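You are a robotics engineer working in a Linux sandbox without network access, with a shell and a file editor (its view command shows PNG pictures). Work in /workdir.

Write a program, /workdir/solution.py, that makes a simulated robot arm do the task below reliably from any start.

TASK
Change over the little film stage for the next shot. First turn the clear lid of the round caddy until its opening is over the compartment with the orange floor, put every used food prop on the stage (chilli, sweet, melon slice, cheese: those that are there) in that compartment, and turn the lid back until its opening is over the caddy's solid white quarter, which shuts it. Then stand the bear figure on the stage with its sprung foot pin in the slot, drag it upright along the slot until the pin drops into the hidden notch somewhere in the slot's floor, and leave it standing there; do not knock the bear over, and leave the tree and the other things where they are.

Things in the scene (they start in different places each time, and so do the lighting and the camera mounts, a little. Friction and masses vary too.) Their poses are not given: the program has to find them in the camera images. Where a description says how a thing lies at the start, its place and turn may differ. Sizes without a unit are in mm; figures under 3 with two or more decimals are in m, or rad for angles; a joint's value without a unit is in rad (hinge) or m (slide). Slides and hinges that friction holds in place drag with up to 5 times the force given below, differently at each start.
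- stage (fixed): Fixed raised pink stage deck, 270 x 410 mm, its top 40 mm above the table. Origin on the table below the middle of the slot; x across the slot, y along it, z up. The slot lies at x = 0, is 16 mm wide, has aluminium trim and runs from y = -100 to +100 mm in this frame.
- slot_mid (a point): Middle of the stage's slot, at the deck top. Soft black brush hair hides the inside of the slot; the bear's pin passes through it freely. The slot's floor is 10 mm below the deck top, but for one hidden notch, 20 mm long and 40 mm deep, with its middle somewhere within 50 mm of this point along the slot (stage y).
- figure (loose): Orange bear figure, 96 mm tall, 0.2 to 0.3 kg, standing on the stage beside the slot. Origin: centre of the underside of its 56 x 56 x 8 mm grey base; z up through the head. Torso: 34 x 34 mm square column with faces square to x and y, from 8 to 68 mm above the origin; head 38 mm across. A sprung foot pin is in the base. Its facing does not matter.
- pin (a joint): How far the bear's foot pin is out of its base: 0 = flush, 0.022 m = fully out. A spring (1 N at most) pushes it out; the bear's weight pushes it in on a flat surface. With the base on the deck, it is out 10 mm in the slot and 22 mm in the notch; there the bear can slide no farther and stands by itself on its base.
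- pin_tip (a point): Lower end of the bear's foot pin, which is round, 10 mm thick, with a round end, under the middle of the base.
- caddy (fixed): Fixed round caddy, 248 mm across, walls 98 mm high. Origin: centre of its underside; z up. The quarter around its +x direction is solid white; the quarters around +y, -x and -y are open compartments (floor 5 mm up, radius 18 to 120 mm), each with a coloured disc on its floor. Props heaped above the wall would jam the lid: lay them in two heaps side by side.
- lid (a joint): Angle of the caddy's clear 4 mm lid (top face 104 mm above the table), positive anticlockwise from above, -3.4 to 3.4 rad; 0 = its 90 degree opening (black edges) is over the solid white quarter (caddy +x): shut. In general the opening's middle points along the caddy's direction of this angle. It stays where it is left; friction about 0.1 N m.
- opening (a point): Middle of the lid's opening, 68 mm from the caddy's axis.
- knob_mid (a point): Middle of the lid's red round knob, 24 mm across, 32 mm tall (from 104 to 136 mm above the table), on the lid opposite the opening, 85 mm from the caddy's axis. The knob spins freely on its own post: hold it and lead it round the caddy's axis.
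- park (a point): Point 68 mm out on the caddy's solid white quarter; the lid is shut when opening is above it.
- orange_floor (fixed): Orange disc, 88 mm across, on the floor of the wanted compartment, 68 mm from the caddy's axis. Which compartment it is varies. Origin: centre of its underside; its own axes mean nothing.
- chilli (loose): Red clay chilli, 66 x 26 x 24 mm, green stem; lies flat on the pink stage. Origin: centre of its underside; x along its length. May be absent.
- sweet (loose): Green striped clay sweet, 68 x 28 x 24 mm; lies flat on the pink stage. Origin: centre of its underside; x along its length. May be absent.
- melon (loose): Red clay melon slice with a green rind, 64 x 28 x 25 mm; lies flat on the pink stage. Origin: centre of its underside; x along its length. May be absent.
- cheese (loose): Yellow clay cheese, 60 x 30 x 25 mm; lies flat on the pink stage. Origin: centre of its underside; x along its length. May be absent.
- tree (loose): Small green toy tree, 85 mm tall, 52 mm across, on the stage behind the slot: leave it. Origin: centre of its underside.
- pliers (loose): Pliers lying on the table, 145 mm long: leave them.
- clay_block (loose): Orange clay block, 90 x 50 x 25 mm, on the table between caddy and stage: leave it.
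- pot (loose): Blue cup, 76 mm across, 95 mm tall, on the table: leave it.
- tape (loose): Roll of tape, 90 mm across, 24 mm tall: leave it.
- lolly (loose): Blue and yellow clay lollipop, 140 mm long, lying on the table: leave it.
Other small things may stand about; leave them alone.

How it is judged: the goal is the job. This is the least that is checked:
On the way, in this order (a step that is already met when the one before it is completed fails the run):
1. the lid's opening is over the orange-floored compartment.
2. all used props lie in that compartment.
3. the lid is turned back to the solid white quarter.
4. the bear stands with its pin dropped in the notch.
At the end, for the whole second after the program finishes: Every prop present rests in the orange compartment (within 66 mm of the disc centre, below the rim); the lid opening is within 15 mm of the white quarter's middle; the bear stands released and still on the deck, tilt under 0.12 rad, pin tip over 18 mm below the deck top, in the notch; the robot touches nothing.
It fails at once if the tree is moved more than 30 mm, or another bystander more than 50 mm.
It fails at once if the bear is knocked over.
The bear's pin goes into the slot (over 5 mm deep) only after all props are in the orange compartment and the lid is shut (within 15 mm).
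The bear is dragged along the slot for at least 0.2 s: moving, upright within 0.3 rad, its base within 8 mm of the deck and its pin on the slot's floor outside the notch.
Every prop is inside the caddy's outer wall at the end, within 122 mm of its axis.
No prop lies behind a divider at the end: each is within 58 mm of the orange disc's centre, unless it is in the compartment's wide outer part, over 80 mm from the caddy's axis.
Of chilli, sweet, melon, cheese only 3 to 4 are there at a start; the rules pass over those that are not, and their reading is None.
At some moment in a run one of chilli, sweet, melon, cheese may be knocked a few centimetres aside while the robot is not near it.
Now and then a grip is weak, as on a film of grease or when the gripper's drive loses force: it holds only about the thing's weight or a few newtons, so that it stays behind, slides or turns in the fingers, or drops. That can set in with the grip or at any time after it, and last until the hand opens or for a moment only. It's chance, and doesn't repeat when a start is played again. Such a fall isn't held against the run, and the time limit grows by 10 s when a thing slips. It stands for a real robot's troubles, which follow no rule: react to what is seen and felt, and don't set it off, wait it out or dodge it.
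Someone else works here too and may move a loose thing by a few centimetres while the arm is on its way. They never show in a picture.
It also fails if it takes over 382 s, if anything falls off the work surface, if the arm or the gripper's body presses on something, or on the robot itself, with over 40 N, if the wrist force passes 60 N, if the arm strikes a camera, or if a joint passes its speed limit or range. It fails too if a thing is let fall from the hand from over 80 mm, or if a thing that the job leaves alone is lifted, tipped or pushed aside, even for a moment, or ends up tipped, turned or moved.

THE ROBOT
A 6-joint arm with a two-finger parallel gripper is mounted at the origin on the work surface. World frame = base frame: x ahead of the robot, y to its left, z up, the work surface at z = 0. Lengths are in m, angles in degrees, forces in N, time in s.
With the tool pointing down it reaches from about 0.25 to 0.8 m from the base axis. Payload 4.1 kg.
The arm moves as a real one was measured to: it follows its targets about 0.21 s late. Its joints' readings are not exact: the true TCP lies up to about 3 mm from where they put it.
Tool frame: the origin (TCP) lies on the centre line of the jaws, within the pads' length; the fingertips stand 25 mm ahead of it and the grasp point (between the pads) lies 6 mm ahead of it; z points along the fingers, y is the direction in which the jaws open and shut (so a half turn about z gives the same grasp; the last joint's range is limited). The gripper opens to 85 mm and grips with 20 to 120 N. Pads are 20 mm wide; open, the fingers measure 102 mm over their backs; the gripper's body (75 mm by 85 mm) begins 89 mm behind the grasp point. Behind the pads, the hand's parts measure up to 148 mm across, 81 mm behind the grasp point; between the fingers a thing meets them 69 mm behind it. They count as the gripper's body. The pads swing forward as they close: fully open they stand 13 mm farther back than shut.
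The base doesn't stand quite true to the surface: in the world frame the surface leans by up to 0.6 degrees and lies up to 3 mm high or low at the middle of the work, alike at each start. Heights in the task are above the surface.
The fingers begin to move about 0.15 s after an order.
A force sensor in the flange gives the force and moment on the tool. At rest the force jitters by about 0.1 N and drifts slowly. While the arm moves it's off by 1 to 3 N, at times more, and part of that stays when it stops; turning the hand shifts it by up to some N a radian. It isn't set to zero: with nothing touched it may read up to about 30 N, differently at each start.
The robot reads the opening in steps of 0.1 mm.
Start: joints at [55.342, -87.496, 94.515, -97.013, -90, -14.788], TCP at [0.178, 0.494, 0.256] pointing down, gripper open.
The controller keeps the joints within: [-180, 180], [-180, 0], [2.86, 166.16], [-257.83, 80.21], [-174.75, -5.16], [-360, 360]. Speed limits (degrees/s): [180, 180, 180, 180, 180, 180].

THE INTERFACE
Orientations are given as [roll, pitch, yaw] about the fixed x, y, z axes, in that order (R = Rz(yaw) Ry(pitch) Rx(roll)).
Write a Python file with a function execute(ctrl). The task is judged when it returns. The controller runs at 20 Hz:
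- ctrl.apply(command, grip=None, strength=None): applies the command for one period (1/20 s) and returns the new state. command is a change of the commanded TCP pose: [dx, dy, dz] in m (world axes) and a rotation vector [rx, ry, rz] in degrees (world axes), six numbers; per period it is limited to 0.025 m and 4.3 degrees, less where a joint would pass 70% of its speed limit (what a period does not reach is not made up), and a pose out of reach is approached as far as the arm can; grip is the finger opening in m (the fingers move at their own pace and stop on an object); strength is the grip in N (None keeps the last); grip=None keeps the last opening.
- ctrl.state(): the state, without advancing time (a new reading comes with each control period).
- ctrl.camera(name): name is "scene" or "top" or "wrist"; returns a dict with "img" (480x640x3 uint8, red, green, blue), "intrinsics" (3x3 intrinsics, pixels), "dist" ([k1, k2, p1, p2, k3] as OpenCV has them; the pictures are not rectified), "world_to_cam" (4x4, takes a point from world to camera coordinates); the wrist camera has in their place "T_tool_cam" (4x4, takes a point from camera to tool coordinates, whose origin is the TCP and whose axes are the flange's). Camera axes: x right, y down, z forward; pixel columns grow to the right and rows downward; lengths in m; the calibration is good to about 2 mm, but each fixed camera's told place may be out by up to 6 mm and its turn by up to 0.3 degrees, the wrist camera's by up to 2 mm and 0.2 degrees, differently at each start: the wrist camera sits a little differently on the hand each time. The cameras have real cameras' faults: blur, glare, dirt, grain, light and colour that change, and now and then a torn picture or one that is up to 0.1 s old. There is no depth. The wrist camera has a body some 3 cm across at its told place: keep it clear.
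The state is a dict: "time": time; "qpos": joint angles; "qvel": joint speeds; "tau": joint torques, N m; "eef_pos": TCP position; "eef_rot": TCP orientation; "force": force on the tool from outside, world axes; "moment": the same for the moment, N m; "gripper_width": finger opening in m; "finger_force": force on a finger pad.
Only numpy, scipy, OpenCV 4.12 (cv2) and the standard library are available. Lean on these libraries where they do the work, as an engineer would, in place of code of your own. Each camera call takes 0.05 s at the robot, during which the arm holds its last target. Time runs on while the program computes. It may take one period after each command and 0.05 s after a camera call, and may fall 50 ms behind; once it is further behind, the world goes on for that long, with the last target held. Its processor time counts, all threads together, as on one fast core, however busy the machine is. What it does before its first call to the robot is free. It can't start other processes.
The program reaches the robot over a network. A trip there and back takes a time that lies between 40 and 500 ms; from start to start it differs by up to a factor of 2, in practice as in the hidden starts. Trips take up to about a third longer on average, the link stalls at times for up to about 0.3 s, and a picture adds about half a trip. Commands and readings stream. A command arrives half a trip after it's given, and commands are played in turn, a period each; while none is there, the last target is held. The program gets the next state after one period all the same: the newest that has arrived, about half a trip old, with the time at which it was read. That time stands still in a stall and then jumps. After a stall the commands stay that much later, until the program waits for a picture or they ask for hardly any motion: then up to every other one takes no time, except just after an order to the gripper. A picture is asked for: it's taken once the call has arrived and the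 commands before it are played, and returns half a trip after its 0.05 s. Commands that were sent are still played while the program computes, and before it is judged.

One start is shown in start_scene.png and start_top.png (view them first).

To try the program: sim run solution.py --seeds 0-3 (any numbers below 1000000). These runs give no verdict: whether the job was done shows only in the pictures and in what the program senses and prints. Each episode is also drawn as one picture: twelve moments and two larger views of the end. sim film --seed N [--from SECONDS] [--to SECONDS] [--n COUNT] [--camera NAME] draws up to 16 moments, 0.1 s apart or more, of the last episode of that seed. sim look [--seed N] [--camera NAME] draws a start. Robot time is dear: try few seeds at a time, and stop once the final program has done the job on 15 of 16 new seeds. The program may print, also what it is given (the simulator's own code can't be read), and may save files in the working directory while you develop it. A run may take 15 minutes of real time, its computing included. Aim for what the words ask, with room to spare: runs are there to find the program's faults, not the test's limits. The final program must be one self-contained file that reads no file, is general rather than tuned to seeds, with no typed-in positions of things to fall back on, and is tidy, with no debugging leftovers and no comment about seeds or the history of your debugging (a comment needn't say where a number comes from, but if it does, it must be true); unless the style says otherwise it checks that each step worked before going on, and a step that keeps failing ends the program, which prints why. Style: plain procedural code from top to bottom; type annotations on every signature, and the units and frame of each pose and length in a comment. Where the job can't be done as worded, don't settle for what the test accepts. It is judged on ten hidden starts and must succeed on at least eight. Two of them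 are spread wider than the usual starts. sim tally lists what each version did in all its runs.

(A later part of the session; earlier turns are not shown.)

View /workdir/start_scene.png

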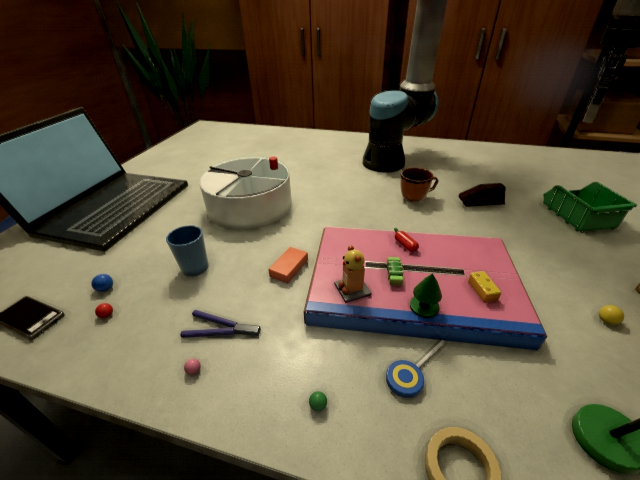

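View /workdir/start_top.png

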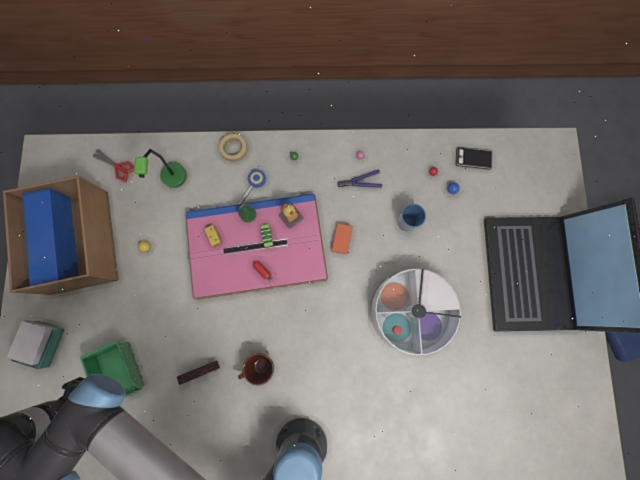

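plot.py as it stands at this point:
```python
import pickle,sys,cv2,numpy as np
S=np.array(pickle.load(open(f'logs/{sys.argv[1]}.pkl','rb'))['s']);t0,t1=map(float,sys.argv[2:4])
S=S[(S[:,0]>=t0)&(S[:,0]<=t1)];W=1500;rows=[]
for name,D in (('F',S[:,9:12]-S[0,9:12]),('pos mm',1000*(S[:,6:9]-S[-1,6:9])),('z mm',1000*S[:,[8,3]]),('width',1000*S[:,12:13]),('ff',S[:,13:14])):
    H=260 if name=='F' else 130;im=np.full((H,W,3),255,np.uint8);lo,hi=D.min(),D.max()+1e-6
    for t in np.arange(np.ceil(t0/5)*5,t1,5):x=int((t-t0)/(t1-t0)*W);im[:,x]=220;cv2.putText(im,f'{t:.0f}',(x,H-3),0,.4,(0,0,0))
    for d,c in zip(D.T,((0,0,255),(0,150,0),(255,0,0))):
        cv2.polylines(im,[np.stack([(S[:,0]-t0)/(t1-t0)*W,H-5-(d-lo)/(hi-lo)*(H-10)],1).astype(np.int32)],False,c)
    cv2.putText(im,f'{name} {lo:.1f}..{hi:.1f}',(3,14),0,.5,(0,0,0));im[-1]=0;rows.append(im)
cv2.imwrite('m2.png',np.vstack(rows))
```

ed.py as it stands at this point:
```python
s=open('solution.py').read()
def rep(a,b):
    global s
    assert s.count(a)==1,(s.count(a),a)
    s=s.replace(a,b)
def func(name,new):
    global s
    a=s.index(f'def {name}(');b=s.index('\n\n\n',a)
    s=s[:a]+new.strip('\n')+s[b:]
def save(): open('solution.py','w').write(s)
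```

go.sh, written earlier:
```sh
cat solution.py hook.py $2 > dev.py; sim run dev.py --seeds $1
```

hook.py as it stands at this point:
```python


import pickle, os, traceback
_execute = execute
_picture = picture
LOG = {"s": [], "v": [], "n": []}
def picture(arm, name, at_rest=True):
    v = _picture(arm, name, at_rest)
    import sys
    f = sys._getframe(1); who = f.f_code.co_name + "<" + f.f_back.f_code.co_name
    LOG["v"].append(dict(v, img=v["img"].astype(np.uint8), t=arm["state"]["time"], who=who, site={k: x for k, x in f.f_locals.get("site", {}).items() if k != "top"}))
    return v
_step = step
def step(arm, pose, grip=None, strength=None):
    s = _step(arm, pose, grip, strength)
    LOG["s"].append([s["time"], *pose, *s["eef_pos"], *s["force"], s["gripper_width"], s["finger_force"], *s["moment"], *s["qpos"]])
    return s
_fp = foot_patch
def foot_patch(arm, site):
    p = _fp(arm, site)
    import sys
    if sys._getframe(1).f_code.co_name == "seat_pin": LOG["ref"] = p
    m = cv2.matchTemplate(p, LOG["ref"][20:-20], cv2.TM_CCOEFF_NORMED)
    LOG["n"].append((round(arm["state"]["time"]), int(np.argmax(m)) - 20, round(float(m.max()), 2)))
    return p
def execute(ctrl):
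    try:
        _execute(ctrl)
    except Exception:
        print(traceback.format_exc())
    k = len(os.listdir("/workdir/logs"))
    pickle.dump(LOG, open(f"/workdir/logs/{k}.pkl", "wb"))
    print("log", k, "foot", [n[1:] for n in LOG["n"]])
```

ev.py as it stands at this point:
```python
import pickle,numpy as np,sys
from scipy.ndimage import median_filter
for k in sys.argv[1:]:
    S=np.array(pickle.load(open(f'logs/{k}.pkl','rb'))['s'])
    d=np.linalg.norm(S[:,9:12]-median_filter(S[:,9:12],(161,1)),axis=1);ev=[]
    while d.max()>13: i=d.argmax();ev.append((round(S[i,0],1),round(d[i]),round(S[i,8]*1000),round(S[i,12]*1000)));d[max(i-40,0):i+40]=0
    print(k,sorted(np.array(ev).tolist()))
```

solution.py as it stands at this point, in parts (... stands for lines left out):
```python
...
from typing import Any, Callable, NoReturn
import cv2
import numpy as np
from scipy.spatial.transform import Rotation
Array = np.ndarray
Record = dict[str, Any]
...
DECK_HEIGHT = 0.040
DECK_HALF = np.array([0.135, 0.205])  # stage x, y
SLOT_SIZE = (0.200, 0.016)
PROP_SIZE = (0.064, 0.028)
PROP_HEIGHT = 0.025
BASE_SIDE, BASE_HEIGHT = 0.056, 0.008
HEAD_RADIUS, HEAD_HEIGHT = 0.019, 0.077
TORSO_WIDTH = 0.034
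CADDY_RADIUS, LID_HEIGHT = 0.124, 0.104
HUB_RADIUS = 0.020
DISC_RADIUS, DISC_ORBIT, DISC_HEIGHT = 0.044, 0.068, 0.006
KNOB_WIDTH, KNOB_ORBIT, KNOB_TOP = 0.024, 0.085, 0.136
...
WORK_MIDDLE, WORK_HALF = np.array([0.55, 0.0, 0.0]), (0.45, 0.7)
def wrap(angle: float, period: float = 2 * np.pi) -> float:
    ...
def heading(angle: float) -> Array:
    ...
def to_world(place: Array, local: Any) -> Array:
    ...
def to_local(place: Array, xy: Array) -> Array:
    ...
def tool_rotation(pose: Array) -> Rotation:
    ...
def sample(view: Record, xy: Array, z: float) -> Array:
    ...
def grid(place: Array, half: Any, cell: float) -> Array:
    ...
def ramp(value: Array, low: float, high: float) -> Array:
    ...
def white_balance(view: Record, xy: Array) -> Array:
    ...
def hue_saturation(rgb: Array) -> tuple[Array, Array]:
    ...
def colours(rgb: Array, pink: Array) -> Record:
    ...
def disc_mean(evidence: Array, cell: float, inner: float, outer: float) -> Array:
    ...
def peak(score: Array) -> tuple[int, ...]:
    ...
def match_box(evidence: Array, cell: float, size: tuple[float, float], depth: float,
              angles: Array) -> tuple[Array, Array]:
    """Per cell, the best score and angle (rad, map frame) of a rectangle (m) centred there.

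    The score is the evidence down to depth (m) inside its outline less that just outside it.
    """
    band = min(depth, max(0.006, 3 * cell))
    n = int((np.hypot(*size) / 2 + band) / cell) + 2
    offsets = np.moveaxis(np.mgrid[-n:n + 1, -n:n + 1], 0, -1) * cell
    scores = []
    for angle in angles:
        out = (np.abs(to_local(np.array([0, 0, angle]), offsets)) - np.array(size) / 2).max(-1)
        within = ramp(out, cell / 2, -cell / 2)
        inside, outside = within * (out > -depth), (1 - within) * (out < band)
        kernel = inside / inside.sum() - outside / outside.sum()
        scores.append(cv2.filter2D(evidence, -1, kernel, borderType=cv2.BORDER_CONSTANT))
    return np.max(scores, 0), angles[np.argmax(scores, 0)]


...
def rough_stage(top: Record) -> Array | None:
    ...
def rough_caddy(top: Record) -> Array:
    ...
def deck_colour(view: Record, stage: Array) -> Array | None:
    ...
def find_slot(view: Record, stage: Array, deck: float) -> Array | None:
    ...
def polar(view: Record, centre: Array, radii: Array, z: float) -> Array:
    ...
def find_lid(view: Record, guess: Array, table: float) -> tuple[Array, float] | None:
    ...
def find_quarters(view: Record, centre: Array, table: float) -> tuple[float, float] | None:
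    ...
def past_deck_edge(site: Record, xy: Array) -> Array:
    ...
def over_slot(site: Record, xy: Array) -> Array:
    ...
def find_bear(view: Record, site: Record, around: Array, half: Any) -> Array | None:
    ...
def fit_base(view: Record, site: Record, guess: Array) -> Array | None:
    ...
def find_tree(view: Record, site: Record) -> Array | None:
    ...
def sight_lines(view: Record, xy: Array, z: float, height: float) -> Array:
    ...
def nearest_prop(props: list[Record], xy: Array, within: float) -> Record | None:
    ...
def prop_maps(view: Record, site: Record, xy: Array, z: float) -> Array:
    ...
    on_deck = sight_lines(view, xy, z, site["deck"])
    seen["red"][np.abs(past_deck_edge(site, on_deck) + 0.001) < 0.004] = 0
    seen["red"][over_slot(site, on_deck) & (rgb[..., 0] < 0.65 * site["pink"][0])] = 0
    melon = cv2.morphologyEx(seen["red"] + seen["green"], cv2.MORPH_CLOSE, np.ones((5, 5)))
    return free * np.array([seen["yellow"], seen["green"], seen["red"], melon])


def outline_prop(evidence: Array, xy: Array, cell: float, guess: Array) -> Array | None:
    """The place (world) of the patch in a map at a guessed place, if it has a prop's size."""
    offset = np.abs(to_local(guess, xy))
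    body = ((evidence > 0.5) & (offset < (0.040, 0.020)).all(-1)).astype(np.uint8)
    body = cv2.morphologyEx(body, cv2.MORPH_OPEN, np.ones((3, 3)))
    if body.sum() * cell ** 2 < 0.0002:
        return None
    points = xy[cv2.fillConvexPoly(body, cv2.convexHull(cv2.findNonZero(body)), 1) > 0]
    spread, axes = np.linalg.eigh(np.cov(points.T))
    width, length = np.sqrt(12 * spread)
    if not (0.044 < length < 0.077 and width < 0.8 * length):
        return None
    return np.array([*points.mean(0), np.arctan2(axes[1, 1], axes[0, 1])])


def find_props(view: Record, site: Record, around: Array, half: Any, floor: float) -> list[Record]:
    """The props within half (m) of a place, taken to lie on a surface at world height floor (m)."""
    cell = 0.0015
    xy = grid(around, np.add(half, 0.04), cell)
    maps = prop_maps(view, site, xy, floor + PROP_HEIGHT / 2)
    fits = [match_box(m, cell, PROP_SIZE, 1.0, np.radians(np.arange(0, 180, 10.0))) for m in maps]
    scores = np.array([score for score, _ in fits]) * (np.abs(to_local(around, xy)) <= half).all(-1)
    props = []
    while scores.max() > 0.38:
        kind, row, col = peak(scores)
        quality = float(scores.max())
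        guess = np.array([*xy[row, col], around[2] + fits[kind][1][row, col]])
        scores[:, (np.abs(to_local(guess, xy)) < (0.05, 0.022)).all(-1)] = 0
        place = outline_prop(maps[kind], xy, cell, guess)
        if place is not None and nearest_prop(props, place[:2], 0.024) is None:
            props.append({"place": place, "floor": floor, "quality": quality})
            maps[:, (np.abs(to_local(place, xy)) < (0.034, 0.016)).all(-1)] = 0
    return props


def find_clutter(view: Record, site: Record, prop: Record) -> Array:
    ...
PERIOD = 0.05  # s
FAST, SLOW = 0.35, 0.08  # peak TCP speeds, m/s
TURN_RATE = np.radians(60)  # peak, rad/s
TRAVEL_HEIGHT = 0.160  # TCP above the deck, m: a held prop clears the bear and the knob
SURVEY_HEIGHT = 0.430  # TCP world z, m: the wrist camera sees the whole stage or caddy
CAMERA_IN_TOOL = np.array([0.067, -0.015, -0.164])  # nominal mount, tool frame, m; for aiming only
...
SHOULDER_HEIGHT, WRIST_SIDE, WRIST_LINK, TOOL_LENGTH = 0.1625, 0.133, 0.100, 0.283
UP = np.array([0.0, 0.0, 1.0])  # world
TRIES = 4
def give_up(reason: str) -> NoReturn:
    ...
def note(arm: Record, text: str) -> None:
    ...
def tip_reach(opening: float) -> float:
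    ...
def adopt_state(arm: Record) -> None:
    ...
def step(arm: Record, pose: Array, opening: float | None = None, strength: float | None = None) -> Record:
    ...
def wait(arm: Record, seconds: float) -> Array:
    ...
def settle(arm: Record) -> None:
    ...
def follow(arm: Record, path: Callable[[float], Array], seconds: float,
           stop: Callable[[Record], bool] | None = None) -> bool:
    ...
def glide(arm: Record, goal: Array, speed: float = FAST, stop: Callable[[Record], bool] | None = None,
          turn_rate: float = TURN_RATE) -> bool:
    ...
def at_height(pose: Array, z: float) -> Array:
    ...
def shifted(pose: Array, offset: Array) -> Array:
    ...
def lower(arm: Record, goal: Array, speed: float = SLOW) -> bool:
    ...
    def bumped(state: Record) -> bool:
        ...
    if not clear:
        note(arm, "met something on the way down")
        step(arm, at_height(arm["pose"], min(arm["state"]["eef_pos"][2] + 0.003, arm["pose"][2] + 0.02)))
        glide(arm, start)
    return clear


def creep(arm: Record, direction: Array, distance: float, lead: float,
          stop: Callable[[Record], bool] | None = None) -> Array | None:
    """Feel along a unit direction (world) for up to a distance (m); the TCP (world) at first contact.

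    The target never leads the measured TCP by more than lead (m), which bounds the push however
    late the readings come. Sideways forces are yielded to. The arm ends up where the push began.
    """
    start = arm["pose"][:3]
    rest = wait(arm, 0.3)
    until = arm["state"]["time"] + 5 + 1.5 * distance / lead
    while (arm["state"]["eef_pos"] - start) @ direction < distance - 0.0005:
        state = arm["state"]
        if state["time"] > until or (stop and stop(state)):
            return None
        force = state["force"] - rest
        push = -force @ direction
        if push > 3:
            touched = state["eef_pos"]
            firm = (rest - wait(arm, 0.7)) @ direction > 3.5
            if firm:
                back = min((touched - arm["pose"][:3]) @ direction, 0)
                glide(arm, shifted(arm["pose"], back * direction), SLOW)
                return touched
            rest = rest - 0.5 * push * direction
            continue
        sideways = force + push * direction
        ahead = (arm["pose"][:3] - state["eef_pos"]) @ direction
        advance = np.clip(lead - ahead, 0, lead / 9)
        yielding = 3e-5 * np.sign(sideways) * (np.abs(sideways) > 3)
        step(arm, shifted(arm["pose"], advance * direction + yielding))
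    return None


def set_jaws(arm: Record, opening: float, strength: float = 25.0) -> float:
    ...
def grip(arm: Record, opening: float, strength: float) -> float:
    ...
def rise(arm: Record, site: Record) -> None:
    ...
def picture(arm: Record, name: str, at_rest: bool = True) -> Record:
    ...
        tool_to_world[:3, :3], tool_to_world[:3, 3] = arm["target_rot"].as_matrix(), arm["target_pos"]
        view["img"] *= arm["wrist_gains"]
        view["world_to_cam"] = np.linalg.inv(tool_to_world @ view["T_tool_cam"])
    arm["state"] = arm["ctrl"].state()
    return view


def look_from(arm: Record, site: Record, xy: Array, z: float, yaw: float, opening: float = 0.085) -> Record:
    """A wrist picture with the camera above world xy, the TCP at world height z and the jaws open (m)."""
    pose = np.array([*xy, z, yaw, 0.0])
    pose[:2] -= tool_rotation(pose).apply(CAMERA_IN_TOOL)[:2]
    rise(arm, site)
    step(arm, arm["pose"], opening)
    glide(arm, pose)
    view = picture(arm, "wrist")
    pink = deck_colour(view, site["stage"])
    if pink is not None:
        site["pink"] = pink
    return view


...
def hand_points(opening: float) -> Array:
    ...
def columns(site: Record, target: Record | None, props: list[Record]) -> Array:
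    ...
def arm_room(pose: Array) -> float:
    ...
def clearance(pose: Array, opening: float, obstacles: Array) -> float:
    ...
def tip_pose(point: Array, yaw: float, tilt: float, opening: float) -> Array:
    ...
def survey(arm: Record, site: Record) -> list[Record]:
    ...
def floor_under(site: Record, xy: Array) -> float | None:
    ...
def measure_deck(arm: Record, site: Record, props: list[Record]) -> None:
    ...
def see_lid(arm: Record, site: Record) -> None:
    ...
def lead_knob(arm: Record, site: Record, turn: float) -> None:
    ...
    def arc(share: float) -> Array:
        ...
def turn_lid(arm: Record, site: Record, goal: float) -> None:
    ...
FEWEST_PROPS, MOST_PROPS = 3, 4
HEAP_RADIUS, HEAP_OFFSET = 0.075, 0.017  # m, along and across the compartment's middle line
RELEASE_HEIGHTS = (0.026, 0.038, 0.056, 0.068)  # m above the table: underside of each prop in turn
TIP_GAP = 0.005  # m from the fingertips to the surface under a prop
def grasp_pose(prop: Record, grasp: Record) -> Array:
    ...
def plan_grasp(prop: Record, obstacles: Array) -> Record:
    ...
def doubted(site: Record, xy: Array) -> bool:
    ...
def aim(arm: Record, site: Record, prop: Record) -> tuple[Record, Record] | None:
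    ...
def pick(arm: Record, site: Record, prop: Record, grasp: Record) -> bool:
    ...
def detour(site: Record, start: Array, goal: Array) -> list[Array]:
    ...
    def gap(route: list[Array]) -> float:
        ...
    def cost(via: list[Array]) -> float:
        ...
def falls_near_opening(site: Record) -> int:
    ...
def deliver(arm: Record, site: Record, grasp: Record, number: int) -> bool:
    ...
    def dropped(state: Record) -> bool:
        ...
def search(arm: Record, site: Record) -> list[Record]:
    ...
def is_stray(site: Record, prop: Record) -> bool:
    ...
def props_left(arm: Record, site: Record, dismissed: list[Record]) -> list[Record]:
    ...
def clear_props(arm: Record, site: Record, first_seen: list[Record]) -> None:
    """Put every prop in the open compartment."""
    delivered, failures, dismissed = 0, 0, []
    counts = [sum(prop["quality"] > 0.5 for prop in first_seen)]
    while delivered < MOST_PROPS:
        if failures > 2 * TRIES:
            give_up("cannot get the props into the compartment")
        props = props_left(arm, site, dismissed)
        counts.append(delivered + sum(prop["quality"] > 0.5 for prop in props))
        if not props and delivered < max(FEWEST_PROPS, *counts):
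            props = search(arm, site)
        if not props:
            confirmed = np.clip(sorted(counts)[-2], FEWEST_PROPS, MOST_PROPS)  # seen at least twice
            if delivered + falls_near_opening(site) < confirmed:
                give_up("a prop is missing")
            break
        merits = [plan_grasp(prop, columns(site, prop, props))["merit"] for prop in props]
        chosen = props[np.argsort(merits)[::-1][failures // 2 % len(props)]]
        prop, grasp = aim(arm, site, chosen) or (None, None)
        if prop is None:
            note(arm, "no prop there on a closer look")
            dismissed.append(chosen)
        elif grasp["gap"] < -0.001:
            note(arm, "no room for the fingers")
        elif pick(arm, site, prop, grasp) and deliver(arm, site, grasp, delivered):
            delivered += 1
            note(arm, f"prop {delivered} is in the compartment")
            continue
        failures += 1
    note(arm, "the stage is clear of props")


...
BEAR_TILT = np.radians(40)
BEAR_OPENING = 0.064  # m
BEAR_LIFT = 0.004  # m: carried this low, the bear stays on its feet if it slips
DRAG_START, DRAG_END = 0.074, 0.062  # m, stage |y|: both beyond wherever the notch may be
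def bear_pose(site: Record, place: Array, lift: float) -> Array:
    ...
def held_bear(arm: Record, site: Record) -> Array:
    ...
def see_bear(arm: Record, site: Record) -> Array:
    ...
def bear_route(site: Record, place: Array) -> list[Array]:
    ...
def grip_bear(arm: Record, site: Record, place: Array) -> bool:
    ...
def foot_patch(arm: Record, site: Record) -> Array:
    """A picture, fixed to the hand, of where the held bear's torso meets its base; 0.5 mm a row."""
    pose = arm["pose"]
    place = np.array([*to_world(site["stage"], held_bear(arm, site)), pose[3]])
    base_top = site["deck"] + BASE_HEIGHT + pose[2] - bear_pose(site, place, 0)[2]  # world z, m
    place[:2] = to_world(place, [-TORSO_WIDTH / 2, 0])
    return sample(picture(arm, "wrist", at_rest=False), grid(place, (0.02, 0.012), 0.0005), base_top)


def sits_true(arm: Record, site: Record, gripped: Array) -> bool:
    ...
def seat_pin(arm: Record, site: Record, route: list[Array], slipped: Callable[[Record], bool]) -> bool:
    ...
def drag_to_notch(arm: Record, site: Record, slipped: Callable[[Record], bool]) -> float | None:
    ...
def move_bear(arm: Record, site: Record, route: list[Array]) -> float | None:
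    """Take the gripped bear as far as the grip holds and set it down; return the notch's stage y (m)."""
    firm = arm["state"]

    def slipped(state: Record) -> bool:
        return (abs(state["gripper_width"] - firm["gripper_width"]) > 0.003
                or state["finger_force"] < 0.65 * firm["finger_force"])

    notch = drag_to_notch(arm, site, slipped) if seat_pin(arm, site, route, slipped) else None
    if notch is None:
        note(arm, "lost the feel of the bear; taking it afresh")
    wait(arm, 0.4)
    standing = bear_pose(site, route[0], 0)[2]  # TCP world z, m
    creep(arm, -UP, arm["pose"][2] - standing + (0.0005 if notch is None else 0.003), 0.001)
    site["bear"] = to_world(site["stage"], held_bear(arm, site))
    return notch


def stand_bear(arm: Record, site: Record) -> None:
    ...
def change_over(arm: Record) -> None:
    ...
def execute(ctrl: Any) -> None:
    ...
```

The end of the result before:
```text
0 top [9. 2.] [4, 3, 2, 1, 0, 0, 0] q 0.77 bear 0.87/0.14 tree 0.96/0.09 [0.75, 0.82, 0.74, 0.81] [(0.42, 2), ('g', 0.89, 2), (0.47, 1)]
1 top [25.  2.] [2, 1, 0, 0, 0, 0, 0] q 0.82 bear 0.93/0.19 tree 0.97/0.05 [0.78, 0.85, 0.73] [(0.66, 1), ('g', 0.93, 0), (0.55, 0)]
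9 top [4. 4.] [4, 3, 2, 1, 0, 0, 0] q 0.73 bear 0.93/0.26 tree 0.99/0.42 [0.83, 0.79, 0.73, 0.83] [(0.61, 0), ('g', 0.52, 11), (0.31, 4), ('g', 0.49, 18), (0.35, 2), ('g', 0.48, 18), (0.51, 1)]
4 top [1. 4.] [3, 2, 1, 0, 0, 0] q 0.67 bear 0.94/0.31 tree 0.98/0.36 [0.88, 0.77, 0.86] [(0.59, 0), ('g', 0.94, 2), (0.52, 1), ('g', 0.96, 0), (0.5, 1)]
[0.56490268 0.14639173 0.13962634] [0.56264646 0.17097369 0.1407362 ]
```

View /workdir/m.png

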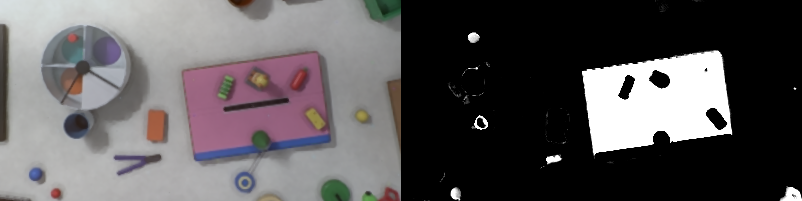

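```bash
cd /workdir; sed -i 's/band = min(depth, max(0.006, 3 \* cell))/band = min(depth, max(0.006, 0.15 * min(size)))/' solution.py; python3 - <<'E'
import pickle,glob
from solution import *
for k in range(15):
    L=pickle.load(open(f'/workdir/logs/{k}.pkl','rb'));top=L['v'][0];top['img']=top['img'].astype(np.float32);white_balance(top,grid(WORK_MIDDLE,(0.3,0.55),0.01));print(((rough_stage(top)-L['v'][5]['site']['stage'])*1000).round(),end='')
E
cat > fin.py <<'E'
import pickle,sys,cv2,numpy as np
I=[]
for k in sys.argv[1:]:
    V=pickle.load(open(f'logs/{k}.pkl','rb'))['v']
    c=[v for v in V if 'see_lid' in v['who']][-1];b=V[-1]
    im=np.vstack([c['img'][:250,170:460],b['img'][:210,170:460]])[...,::-1].copy();cv2.putText(im,k,(3,20),0,.7,(255,0,0),2);I.append(im)
while len(I)%6:I.append(0*I[0])
cv2.imwrite('m.png',np.vstack([np.hstack(I[i:i+6]) for i in range(0,len(I),6)]))
E
sh go.sh 17-20
```

```text
[ -1.  -7. -12.][-3.  0. -1.][-1. -3. -0.][ 1. -6. 24.][ -1.  -4. -17.][ 2.  4. -6.][-5. -7. 19.][-5.  2. -6.][-7. -1. 11.][ 2.  4. -6.][-0.  5.  1.][3. 5. 5.][-10.   4.  18.][ 1. -7. 15.][-3. -9. 19.]seed 17: ran (231.32 s, 5.35 s of it while the program computed)
  peaks (forces smoothed over 0.04 s; joint_speed as a share of its limit): {'wrist_N': 14.25, 'joint_speed': 0.5}; upsets: ['melon knocked at 38.8 s']
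  printed:
      17.8 s  deck felt at z = 0.0347 m
      34.0 s  lid at 90 degrees
      56.7 s  prop 1 is in the compartment
      80.0 s  prop 2 is in the compartment
      93.8 s  the prop slipped out
     116.3 s  prop 3 is in the compartment
     141.7 s  prop 4 is in the compartment
     141.7 s  the stage is clear of props
     160.3 s  lid at 0 degrees
     188.8 s  pin felt against the slot's wall at stage x = -0.0045 m
     221.7 s  notch felt, with 11 mm of play
     229.5 s  the bear stands in the notch, at stage x, y = -0.0008, -0.0254 m
     229.5 s  done
    log 18 foot [(0, 1.0), (0, 0.98), (0, 0.97), (0, 0.92), (1, 0.87)]
seed 18: ran (202.27 s, 4.98 s of it while the program computed)
  peaks (forces smoothed over 0.04 s; joint_speed as a share of its limit): {'wrist_N': 17.02, 'joint_speed': 0.5}; upsets: ['sweet knocked at 17.0 s']
  printed:
      15.4 s  deck felt at z = 0.0353 m
      30.8 s  lid at -88 degrees
      52.3 s  prop 1 is in the compartment
      74.2 s  prop 2 is in the compartment
      95.2 s  prop 3 is in the compartment
     107.5 s  the prop slipped out
     127.2 s  prop 4 is in the compartment
     127.2 s  the stage is clear of props
     142.3 s  lid at -1 degrees
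     168.2 s  pin felt against the slot's wall at stage x = 0.0048 m
     193.2 s  notch felt, with 11 mm of play
     200.7 s  the bear stands in the notch, at stage x, y = 0.0014, 0.0064 m
     200.7 s  done
    log 16 foot [(0, 1.0), (0, 0.99), (0, 0.99), (0, 0.99), (0, 0.97), (0, 0.97), (0, 0.98)]
seed 19: ran (204.17 s, 4.6 s of it while the program computed)
  peaks (forces smoothed over 0.04 s; joint_speed as a share of its limit): {'wrist_N': 19.5, 'joint_speed': 0.48}; upsets: ['melon knocked at 18.5 s']
  printed:
      16.3 s  deck felt at z = 0.0356 m
      39.0 s  lid at 179 degrees
      62.5 s  prop 1 is in the compartment
      85.9 s  prop 2 is in the compartment
     107.0 s  prop 3 is in the compartment
     114.1 s  the stage is clear of props
     136.0 s  lid at 0 degrees
     168.8 s  pin felt against the slot's wall at stage x = 0.0040 m
     194.6 s  notch felt, with 11 mm of play
     202.5 s  the bear stands in the notch, at stage x, y = 0.0005, -0.0014 m
     202.5 s  done
    log 15 foot [(0, 1.0), (0, 0.96), (0, 0.91), (0, 0.89), (1, 0.88), (12, 0.8), (2, 0.82), (9, 0.75), (4, 0.79), (7, 0.55)]
seed 20: ran (242.51 s, 4.72 s of it while the program computed)
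  peaks (forces smoothed over 0.04 s; joint_speed as a share of its limit): {'wrist_N': 16.14, 'joint_speed': 0.5}
  printed:
      17.5 s  deck felt at z = 0.0350 m
      40.2 s  lid at -179 degrees
      62.3 s  prop 1 is in the compartment
      86.3 s  prop 2 is in the compartment
     108.3 s  prop 3 is in the compartment
     115.5 s  the stage is clear of props
     138.1 s  lid at -0 degrees
     168.6 s  lost the feel of the bear; taking it afresh
     196.6 s  pin felt against the slot's wall at stage x = 0.0042 m
     233.0 s  notch felt, with 11 mm of play
     240.8 s  the bear stands in the notch, at stage x, y = 0.0007, -0.0424 m
     240.8 s  done
    log 17 foot [(0, 1.0), (0, 1.0), (0, 0.99), (0, 0.98), (0, 0.95), (0, 0.91), (0, 0.85), (0, 1.0), (0, 0.99), (0, 0.98)]
seed 17 drawn, picture: /workdir/pics/film_29_17.png
seed 18 drawn, picture: /workdir/pics/film_29_18.png
seed 19 drawn, picture: /workdir/pics/film_29_19.png
seed 20 drawn, picture: /workdir/pics/film_29_20.png
4 run
```

```bash
cd /workdir; python3 plot.py 17 148 200; python3 fin.py 1 2 3 4 6 7 8 9 10 11 13 14 15 16 17 18; python3 - <<'E'
import pickle,numpy as np,cv2
V=[v for v in pickle.load(open('logs/15.pkl','rb'))['v'] if 'foot' in v['who']]
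a=np.hstack([v['img'][200:430,270:444,::-1] for v in V]);m=cv2.imread('m.png');cv2.imwrite('m.png',np.vstack([m,a[:,:m.shape[1]]]))
for k,a,b in ((18,90,95),(16,104,108),(13,91,96),(11,45,49)):
    S=np.array(pickle.load(open(f'logs/{k}.pkl','rb'))['s']);S=S[(S[:,0]>a)&(S[:,0]<b)];print(k);l=-9
    for r in S:
        if abs(r[13]-l)>3: l=r[13];print('  ',round(r[0],2),(r[6:9]*1000).round(),round(r[12]*1000,1),round(r[13]))
E
```

View /workdir/m.png

View /workdir/m2.png

```text
18
   90.4 [540.  42.  96.] 56.0 0
   92.8 [540.  42.  64.] 25.1 14
   92.84 [541.  42.  64.] 24.4 26
   93.08 [540.  42.  64.] 25.8 4
   93.72 [540.  42.  87.] 24.0 0
16
   104.37 [539. 164.  97.] 56.0 0
   106.67 [539. 164.  65.] 24.4 26
   106.92 [539. 164.  65.] 25.7 6
   107.02 [539. 164.  65.] 25.9 2
13
   91.04 [443.  54.  99.] 56.0 0
   94.05 [443.  53.  66.] 28.4 26
   94.33 [443.  53.  66.] 29.7 5
   94.89 [443.  53.  92.] 23.2 0
11
   45.05 [500. 220.  97.] 56.0 0
   47.28 [499. 221.  65.] 25.4 26
   47.52 [499. 221.  65.] 26.8 4
   48.18 [499. 221.  94.] 15.4 0
```

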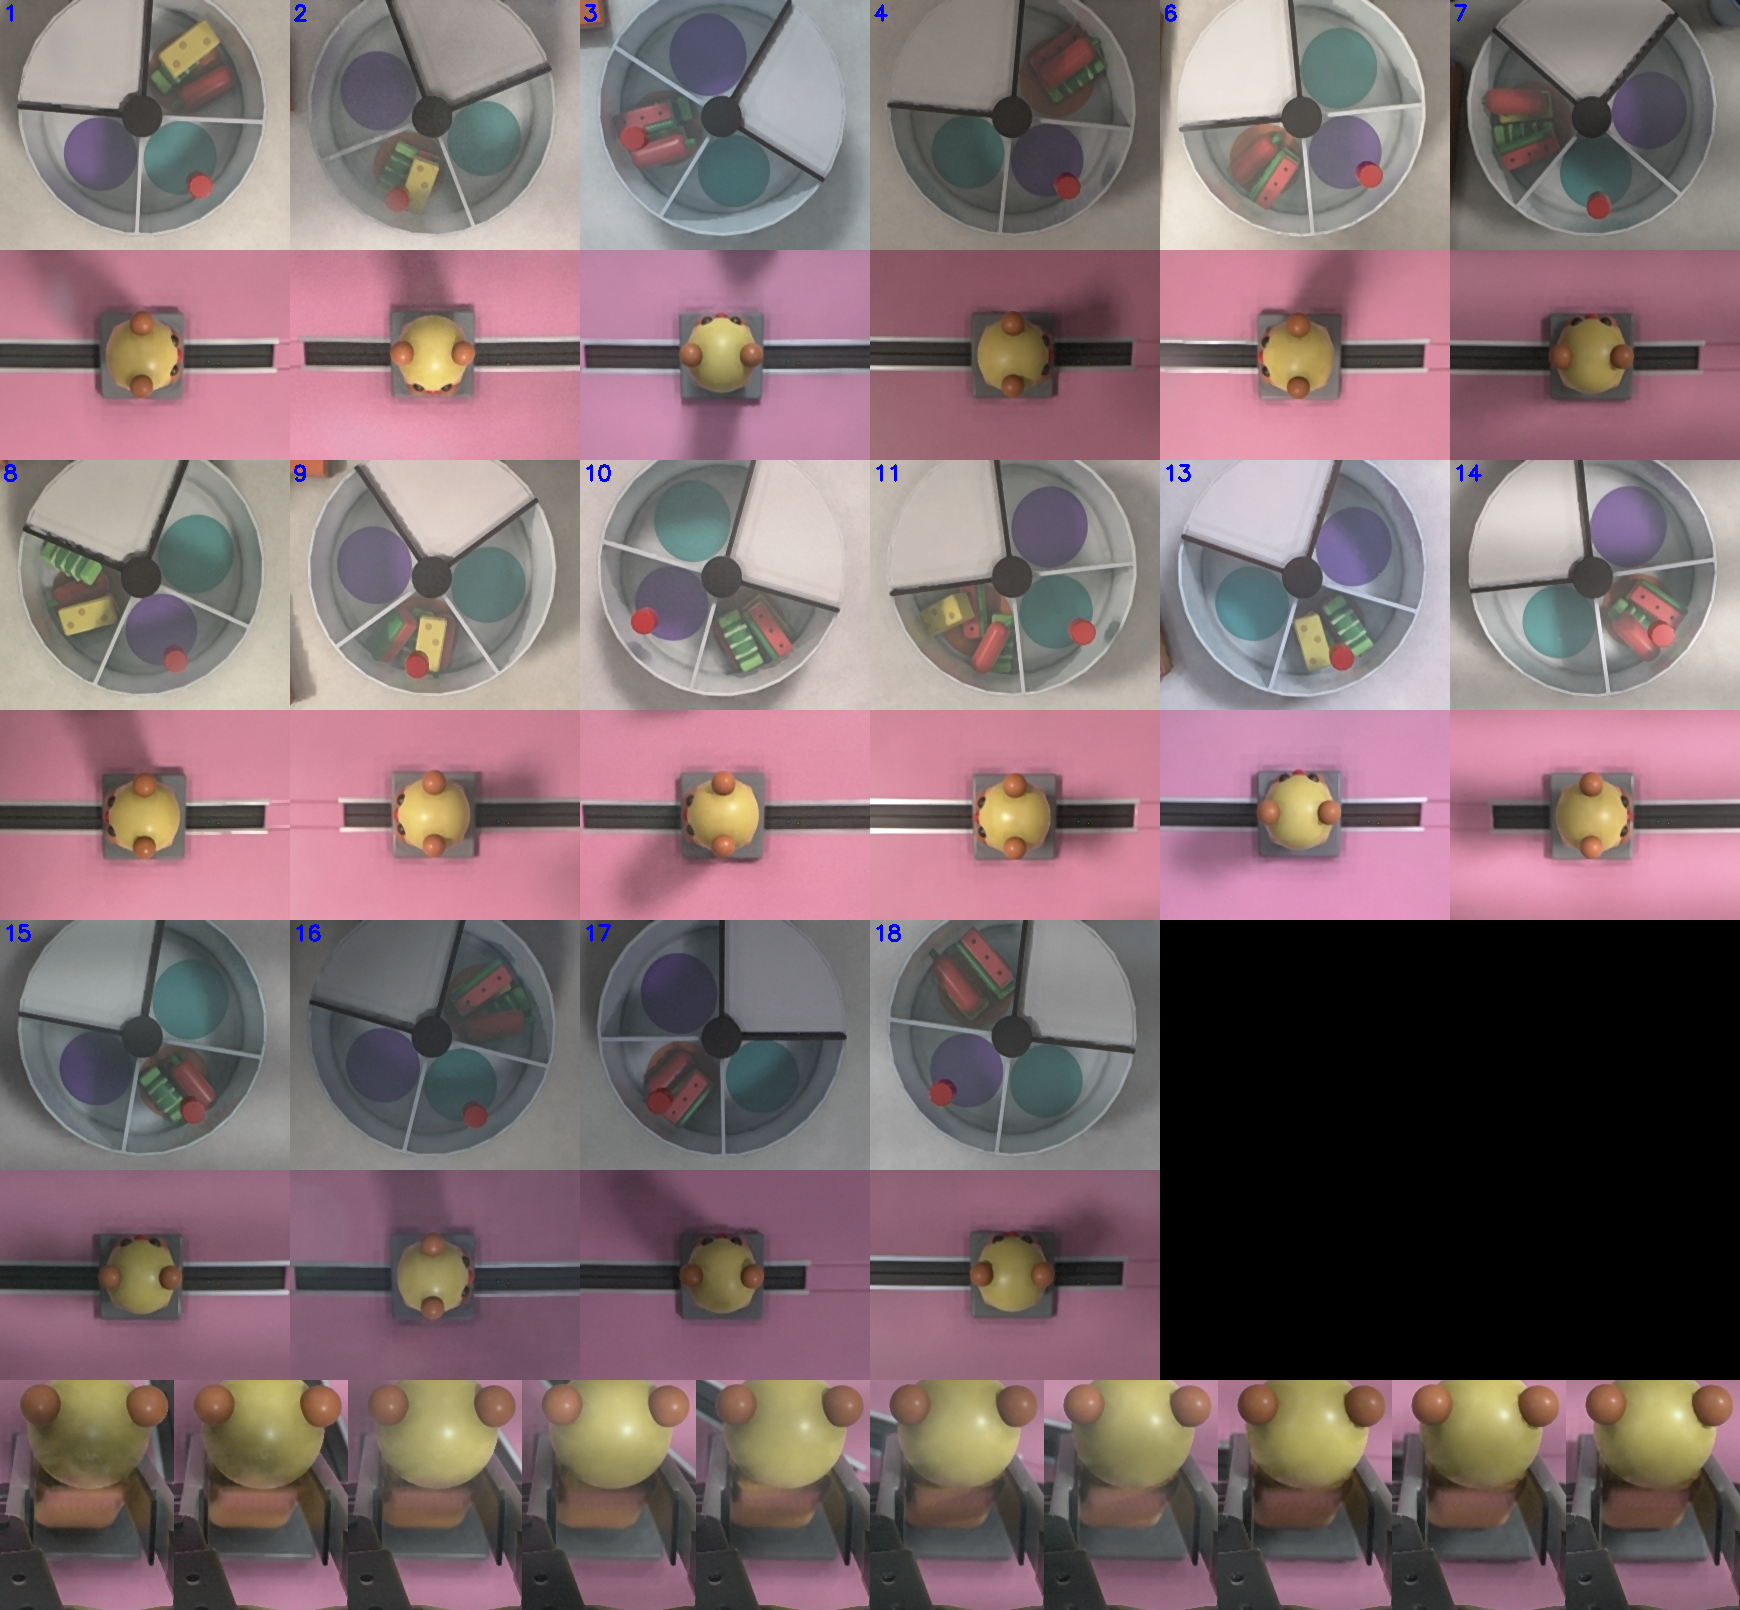

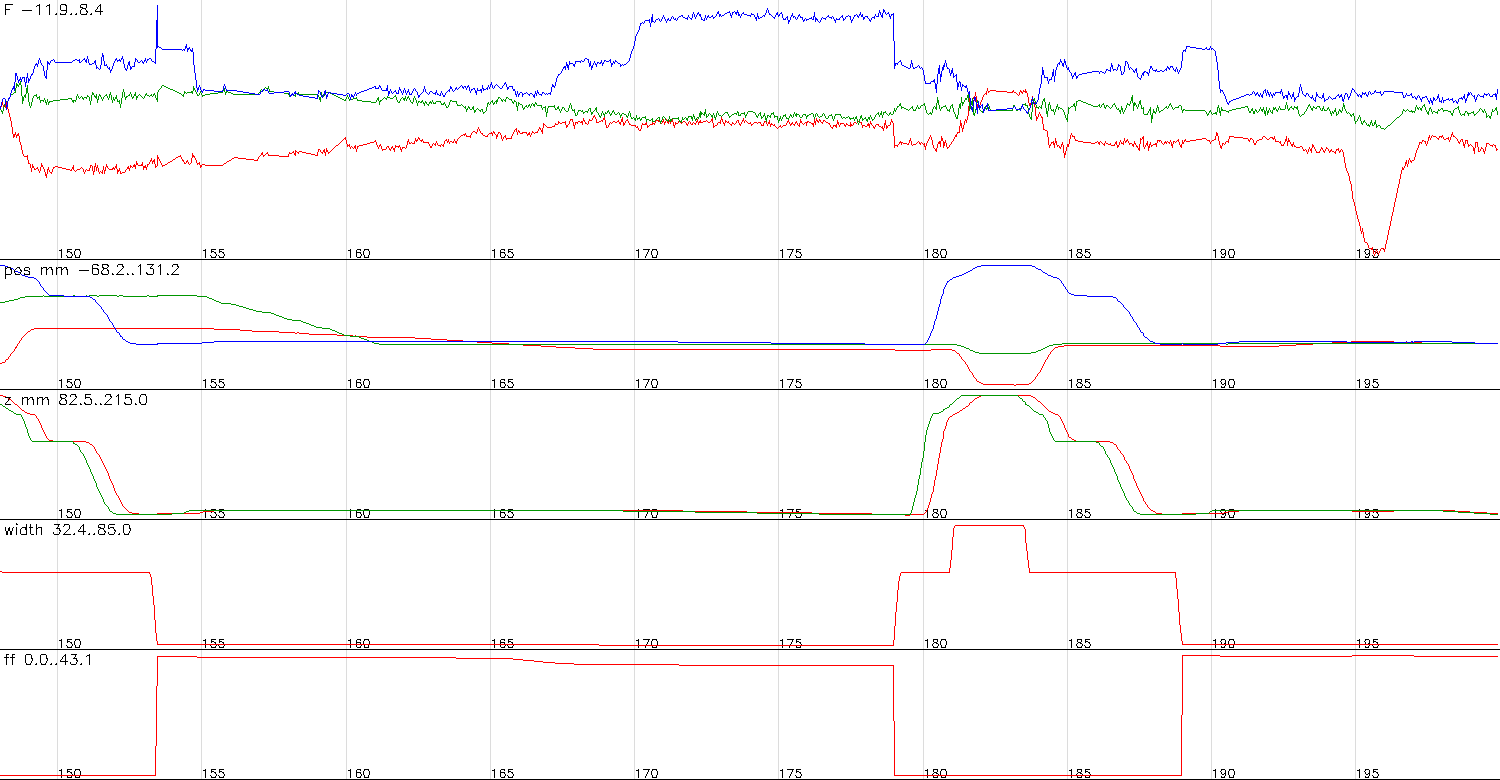

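```bash
cd /workdir; cat > t8.py <<'E'
import pickle,glob
from solution import *
for k in range(10,len(glob.glob('logs/*'))):
    V=[v for v in pickle.load(open(f'logs/{k}.pkl','rb'))['v'] if 'foot' in v['who']];o=[]
    for v in V:
        v['img']=v['img'].astype(np.float32);st=v['site'];T=np.linalg.inv(v['world_to_cam'])@np.linalg.inv(v['T_tool_cam']);pose=np.array([*T[:3,3],np.arctan2(T[1,0],T[0,0]),BEAR_TILT])
        place=np.array([*to_world(st['stage'],held_bear({'pose':pose},st)),pose[3]]);z=st['deck']+BASE_HEIGHT+pose[2]-bear_pose(st,place,0)[2];place[:2]=to_world(place,[-.017,0])
        rgb=sample(v,grid(place,(.02,.012),.0005),z);f=ramp(1-rgb[...,1]/(rgb[...,0]+1),.08,.2)
        if v['who'].endswith('seat_pin'):ref=f
        m=cv2.matchTemplate(f,ref[20:-20],cv2.TM_CCOEFF_NORMED);o.append((int(m.argmax())-20,round(float(m.max()),2)))
    print(k,o)
rng=np.random.default_rng(0);site=dict(stage=np.array([.55,.2,0]),deck=.035,tree=np.array([.655,.2]),bear=np.array([.49,.15]),caddy=np.array([.5,-.25]),opening=0)
for name in ('bear','tree'):
  G=[]
  for i in range(150):
    a,th,by=rng.uniform(0,6.28,3)
    for d in np.arange(.03,.1,.001):
        pl=np.array([*(site[name]+d*heading(a)),th]);pts=grid(pl,(.032,.014),.002).reshape(-1,2)
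        if (np.abs(to_local(np.array([*site[name],by]),pts)).max(1).min()>.028 if name=='bear' else np.linalg.norm(pts-site[name],axis=1).min()>.026):break
    p=dict(place=pl,floor=.035);g=plan_grasp(p,columns(site,p,[]));G.append((g['gap'],g['turn']>0,g['tilt']!=0))
  G=np.array(G);print(name,np.percentile(G[:,0],[0,5,10,25,50]).round(4),G[:,1:].mean(0))
E
python3 t8.py
```

```text
Traceback (most recent call last):
  File "/workdir/t8.py", line 10, in <module>
    m=cv2.matchTemplate(f,ref[20:-20],cv2.TM_CCOEFF_NORMED);o.append((int(m.argmax())-20,round(float(m.max()),2)))
                          ^^^
NameError: name 'ref' is not defined
```

```bash
cd /workdir; sed -i "s/if v\['who'\].endswith('seat_pin'):ref=f/if not o or v['t']-tl>12:ref=f\n        tl=v['t']/" t8.py; python3 t8.py
```

```text
10 [(0, 1.0), (0, 0.98), (0, 0.97), (0, 0.98), (0, 0.98), (0, 0.98), (-1, 0.97)]
11 [(0, 1.0), (0, 1.0), (0, 0.99), (0, 0.99), (0, 0.99), (-1, 0.99), (0, 0.99)]
12 []
13 [(0, 1.0), (0, 0.97), (0, 0.97), (-1, 0.94), (-1, 0.92), (-1, 0.91)]
14 [(0, 1.0), (0, 1.0), (0, 0.99), (0, 0.99), (0, 0.99), (0, 0.99), (0, 0.99), (0, 0.99), (1, 0.99)]
15 [(0, 1.0), (1, 0.99), (2, 0.99), (2, 0.99), (2, 0.99), (2, 0.99), (2, 0.99), (1, 0.99), (1, 1.0), (0, 1.0)]
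16 [(0, 1.0), (0, 0.99), (0, 1.0), (0, 0.99), (0, 0.99), (0, 0.99), (-1, 0.99)]
17 [(0, 1.0), (0, 1.0), (0, 1.0), (0, 0.99), (1, 1.0), (1, 1.0), (1, 1.0), (0, 1.0), (0, 1.0), (-1, 0.99)]
18 [(0, 1.0), (0, 0.99), (1, 0.99), (2, 0.99), (3, 0.99)]
bear [0.0056 0.0058 0.0075 0.0091 0.0128] [0.36       0.15333333]
tree [0.0034 0.0068 0.007  0.0097 0.0149] [0.29333333 0.        ]
```

```bash
cd /workdir; cat > e8.py <<'E'
from ed import *
rep('''    """A picture, fixed to the hand, of where the held bear's torso meets its base; 0.5 mm a row."""''','''    """A map, fixed to the hand, of where the held bear's orange torso meets its base; 0.5 mm a row."""''')
rep('''    return sample(picture(arm, "wrist", at_rest=False), grid(place, (0.02, 0.012), 0.0005), base_top)
''','''    rgb = sample(picture(arm, "wrist", at_rest=False), grid(place, (0.02, 0.012), 0.0005), base_top)
    return ramp(1 - rgb[..., 1] / (rgb[..., 0] + 1), 0.08, 0.2)
''')
rep('''def creep(arm: Record, direction: Array, distance: float, lead: float,
          stop: Callable[[Record], bool] | None = None) -> Array | None:''','''def creep(arm: Record, direction: Array, distance: float, lead: float,
          stop: Callable[[Record], bool] | None = None, firm: float = 3.5) -> Array | None:''')
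rep('''    late the readings come. Sideways forces are yielded to. The arm ends up where the push began.
''','''    late the readings come. A contact counts if it still pushes back with firm (N) once the arm is
    at rest; the arm then returns to where it began. Sideways forces are yielded to.
''')
rep('''            firm = (rest - wait(arm, 0.7)) @ direction > 3.5
            if firm:
''','''            if (rest - wait(arm, 0.7)) @ direction > firm:
''')
rep("else 0.003), 0.001)","else 0.003), 0.001, firm=1.5)")
rep('''    rise(arm, site)
    step(arm, arm["pose"], opening)
''','''    while arm_room(pose) < 0.005 and pose[2] > 0.3:  # far out, the arm reaches less high
        pose[2] -= 0.01
    rise(arm, site)
    step(arm, arm["pose"], 0.085)
''')
rep("z: float, yaw: float, opening: float = 0.085) -> Record:","z: float, yaw: float) -> Record:")
rep("the TCP at world height z and the jaws open (m).","the TCP at world height z (m) and the jaws open.")
rep('''def outline_prop(evidence: Array, xy: Array, cell: float, guess: Array) -> Array | None:
    """The place (world) of the patch in a map at a guessed place, if it has a prop's size."""''','''def outline_prop(evidence: Array, xy: Array, cell: float, guess: Array) -> Record | None:
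    """The place (world) and width (m) of the patch in a map at a guessed place, if it has a prop's size."""''')
rep('''    return np.array([*points.mean(0), np.arctan2(axes[1, 1], axes[0, 1])])''','''    return {"place": np.array([*points.mean(0), np.arctan2(axes[1, 1], axes[0, 1])]), "width": width}''')
rep('''        place = outline_prop(maps[kind], xy, cell, guess)
        if place is not None and nearest_prop(props, place[:2], 0.024) is None:
            props.append({"place": place, "floor": floor, "quality": quality})
            maps[:, (np.abs(to_local(place, xy)) < (0.034, 0.016)).all(-1)] = 0
''','''        prop = outline_prop(maps[kind], xy, cell, guess)
        if prop is not None and nearest_prop(props, prop["place"][:2], 0.024) is None:
            props.append({**prop, "floor": floor, "quality": quality})
            maps[:, (np.abs(to_local(prop["place"], xy)) < (0.034, 0.016)).all(-1)] = 0
''')
rep('''        merits = [plan_grasp(prop, columns(site, prop, props))["merit"] for prop in props]
''','''        # The easiest first; of equals the widest, which makes the steadiest foot for a heap.
        merits = [plan_grasp(prop, columns(site, prop, props))["merit"] + 0.1 * prop["width"] for prop in props]
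''')
save()
E
python3 e8.py; cat > inj2.py <<'E'


_aim = aim
INJ = {"n": -1}
def aim(arm, site, prop):
    r = _aim(arm, site, prop)
    if r is None: return r
    INJ["n"] += 1
    p, g = r
    turn, opening, shift, tilt = [(0, .056, -.018, .55), (np.pi/2, .085, 0, 0), (0, .044, .018, -.55), (np.pi/2, .085, 0, .3)][(INJ["n"]+int(site["stage"][0]*1e4)) % 4]
    f = {"turn": turn, "yaw": wrap(p["place"][2] + turn, np.pi), "opening": opening, "shift": shift, "tilt": tilt, "width": PROP_SIZE[0 if turn else 1] - 0.004}
    f["gap"] = clearance(grasp_pose(p, f), opening, columns(site, p, LOG["props"]) )
    print("forced", turn, shift, tilt, round(f["gap"], 4))
    return (p, f) if f["gap"] > 0.004 and p["floor"] == site["deck"] else r
_fpr = find_props
def find_props(*a):
    LOG["props"] = _fpr(*a); return LOG["props"]
def stand_bear(arm, site): pass
E
sh go.sh 21-22 inj2.py; python3 ev.py 19 20
```

```text
seed 21: ran (148.82 s, 4.11 s of it while the program computed)
  peaks (forces smoothed over 0.04 s; joint_speed as a share of its limit): {'wrist_N': 18.03, 'joint_speed': 0.4}; upsets: ['chilli knocked at 39.1 s']
  printed:
      16.3 s  deck felt at z = 0.0356 m
      36.3 s  lid at 178 degrees
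    forced 1.5707963267948966 0 0 0.0515
      60.3 s  prop 1 is in the compartment
    forced 0 0.018 -0.55 0.0768
      85.0 s  met something on the way down
      88.2 s  prop 2 is in the compartment
    forced 1.5707963267948966 0 0.3 0.0276
     114.8 s  prop 3 is in the compartment
     121.8 s  the stage is clear of props
     143.3 s  lid at 2 degrees
     146.8 s  done
    log 19 foot []
seed 22: ran (145.05 s, 4.15 s of it while the program computed)
  peaks (forces smoothed over 0.04 s; joint_speed as a share of its limit): {'wrist_N': 19.47, 'joint_speed': 0.48}
  printed:
      16.4 s  deck felt at z = 0.0344 m
      33.3 s  lid at 89 degrees
    forced 1.5707963267948966 0 0.3 0.0425
      54.5 s  prop 1 is in the compartment
    forced 0 -0.018 0.55 0.0595
      75.2 s  met something on the way down
      78.4 s  prop 2 is in the compartment
    forced 1.5707963267948966 0 0 0.0319
     101.0 s  prop 3 is in the compartment
    forced 0 0.018 -0.55 0.0035
     119.9 s  met something on the way down
     122.7 s  prop 4 is in the compartment
     122.7 s  the stage is clear of props
     140.3 s  lid at 1 degrees
     143.1 s  done
    log 20 foot []
seed 21 drawn, picture: /workdir/pics/film_31_21.png
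seed 22 drawn, picture: /workdir/pics/film_31_22.png
2 run
19 [[16.1, 18.0, 60.0, 0.0], [85.3, 17.0, 80.0, 28.0]]
20 [[45.9, 21.0, 61.0, 59.0], [120.2, 21.0, 93.0, 24.0]]
```

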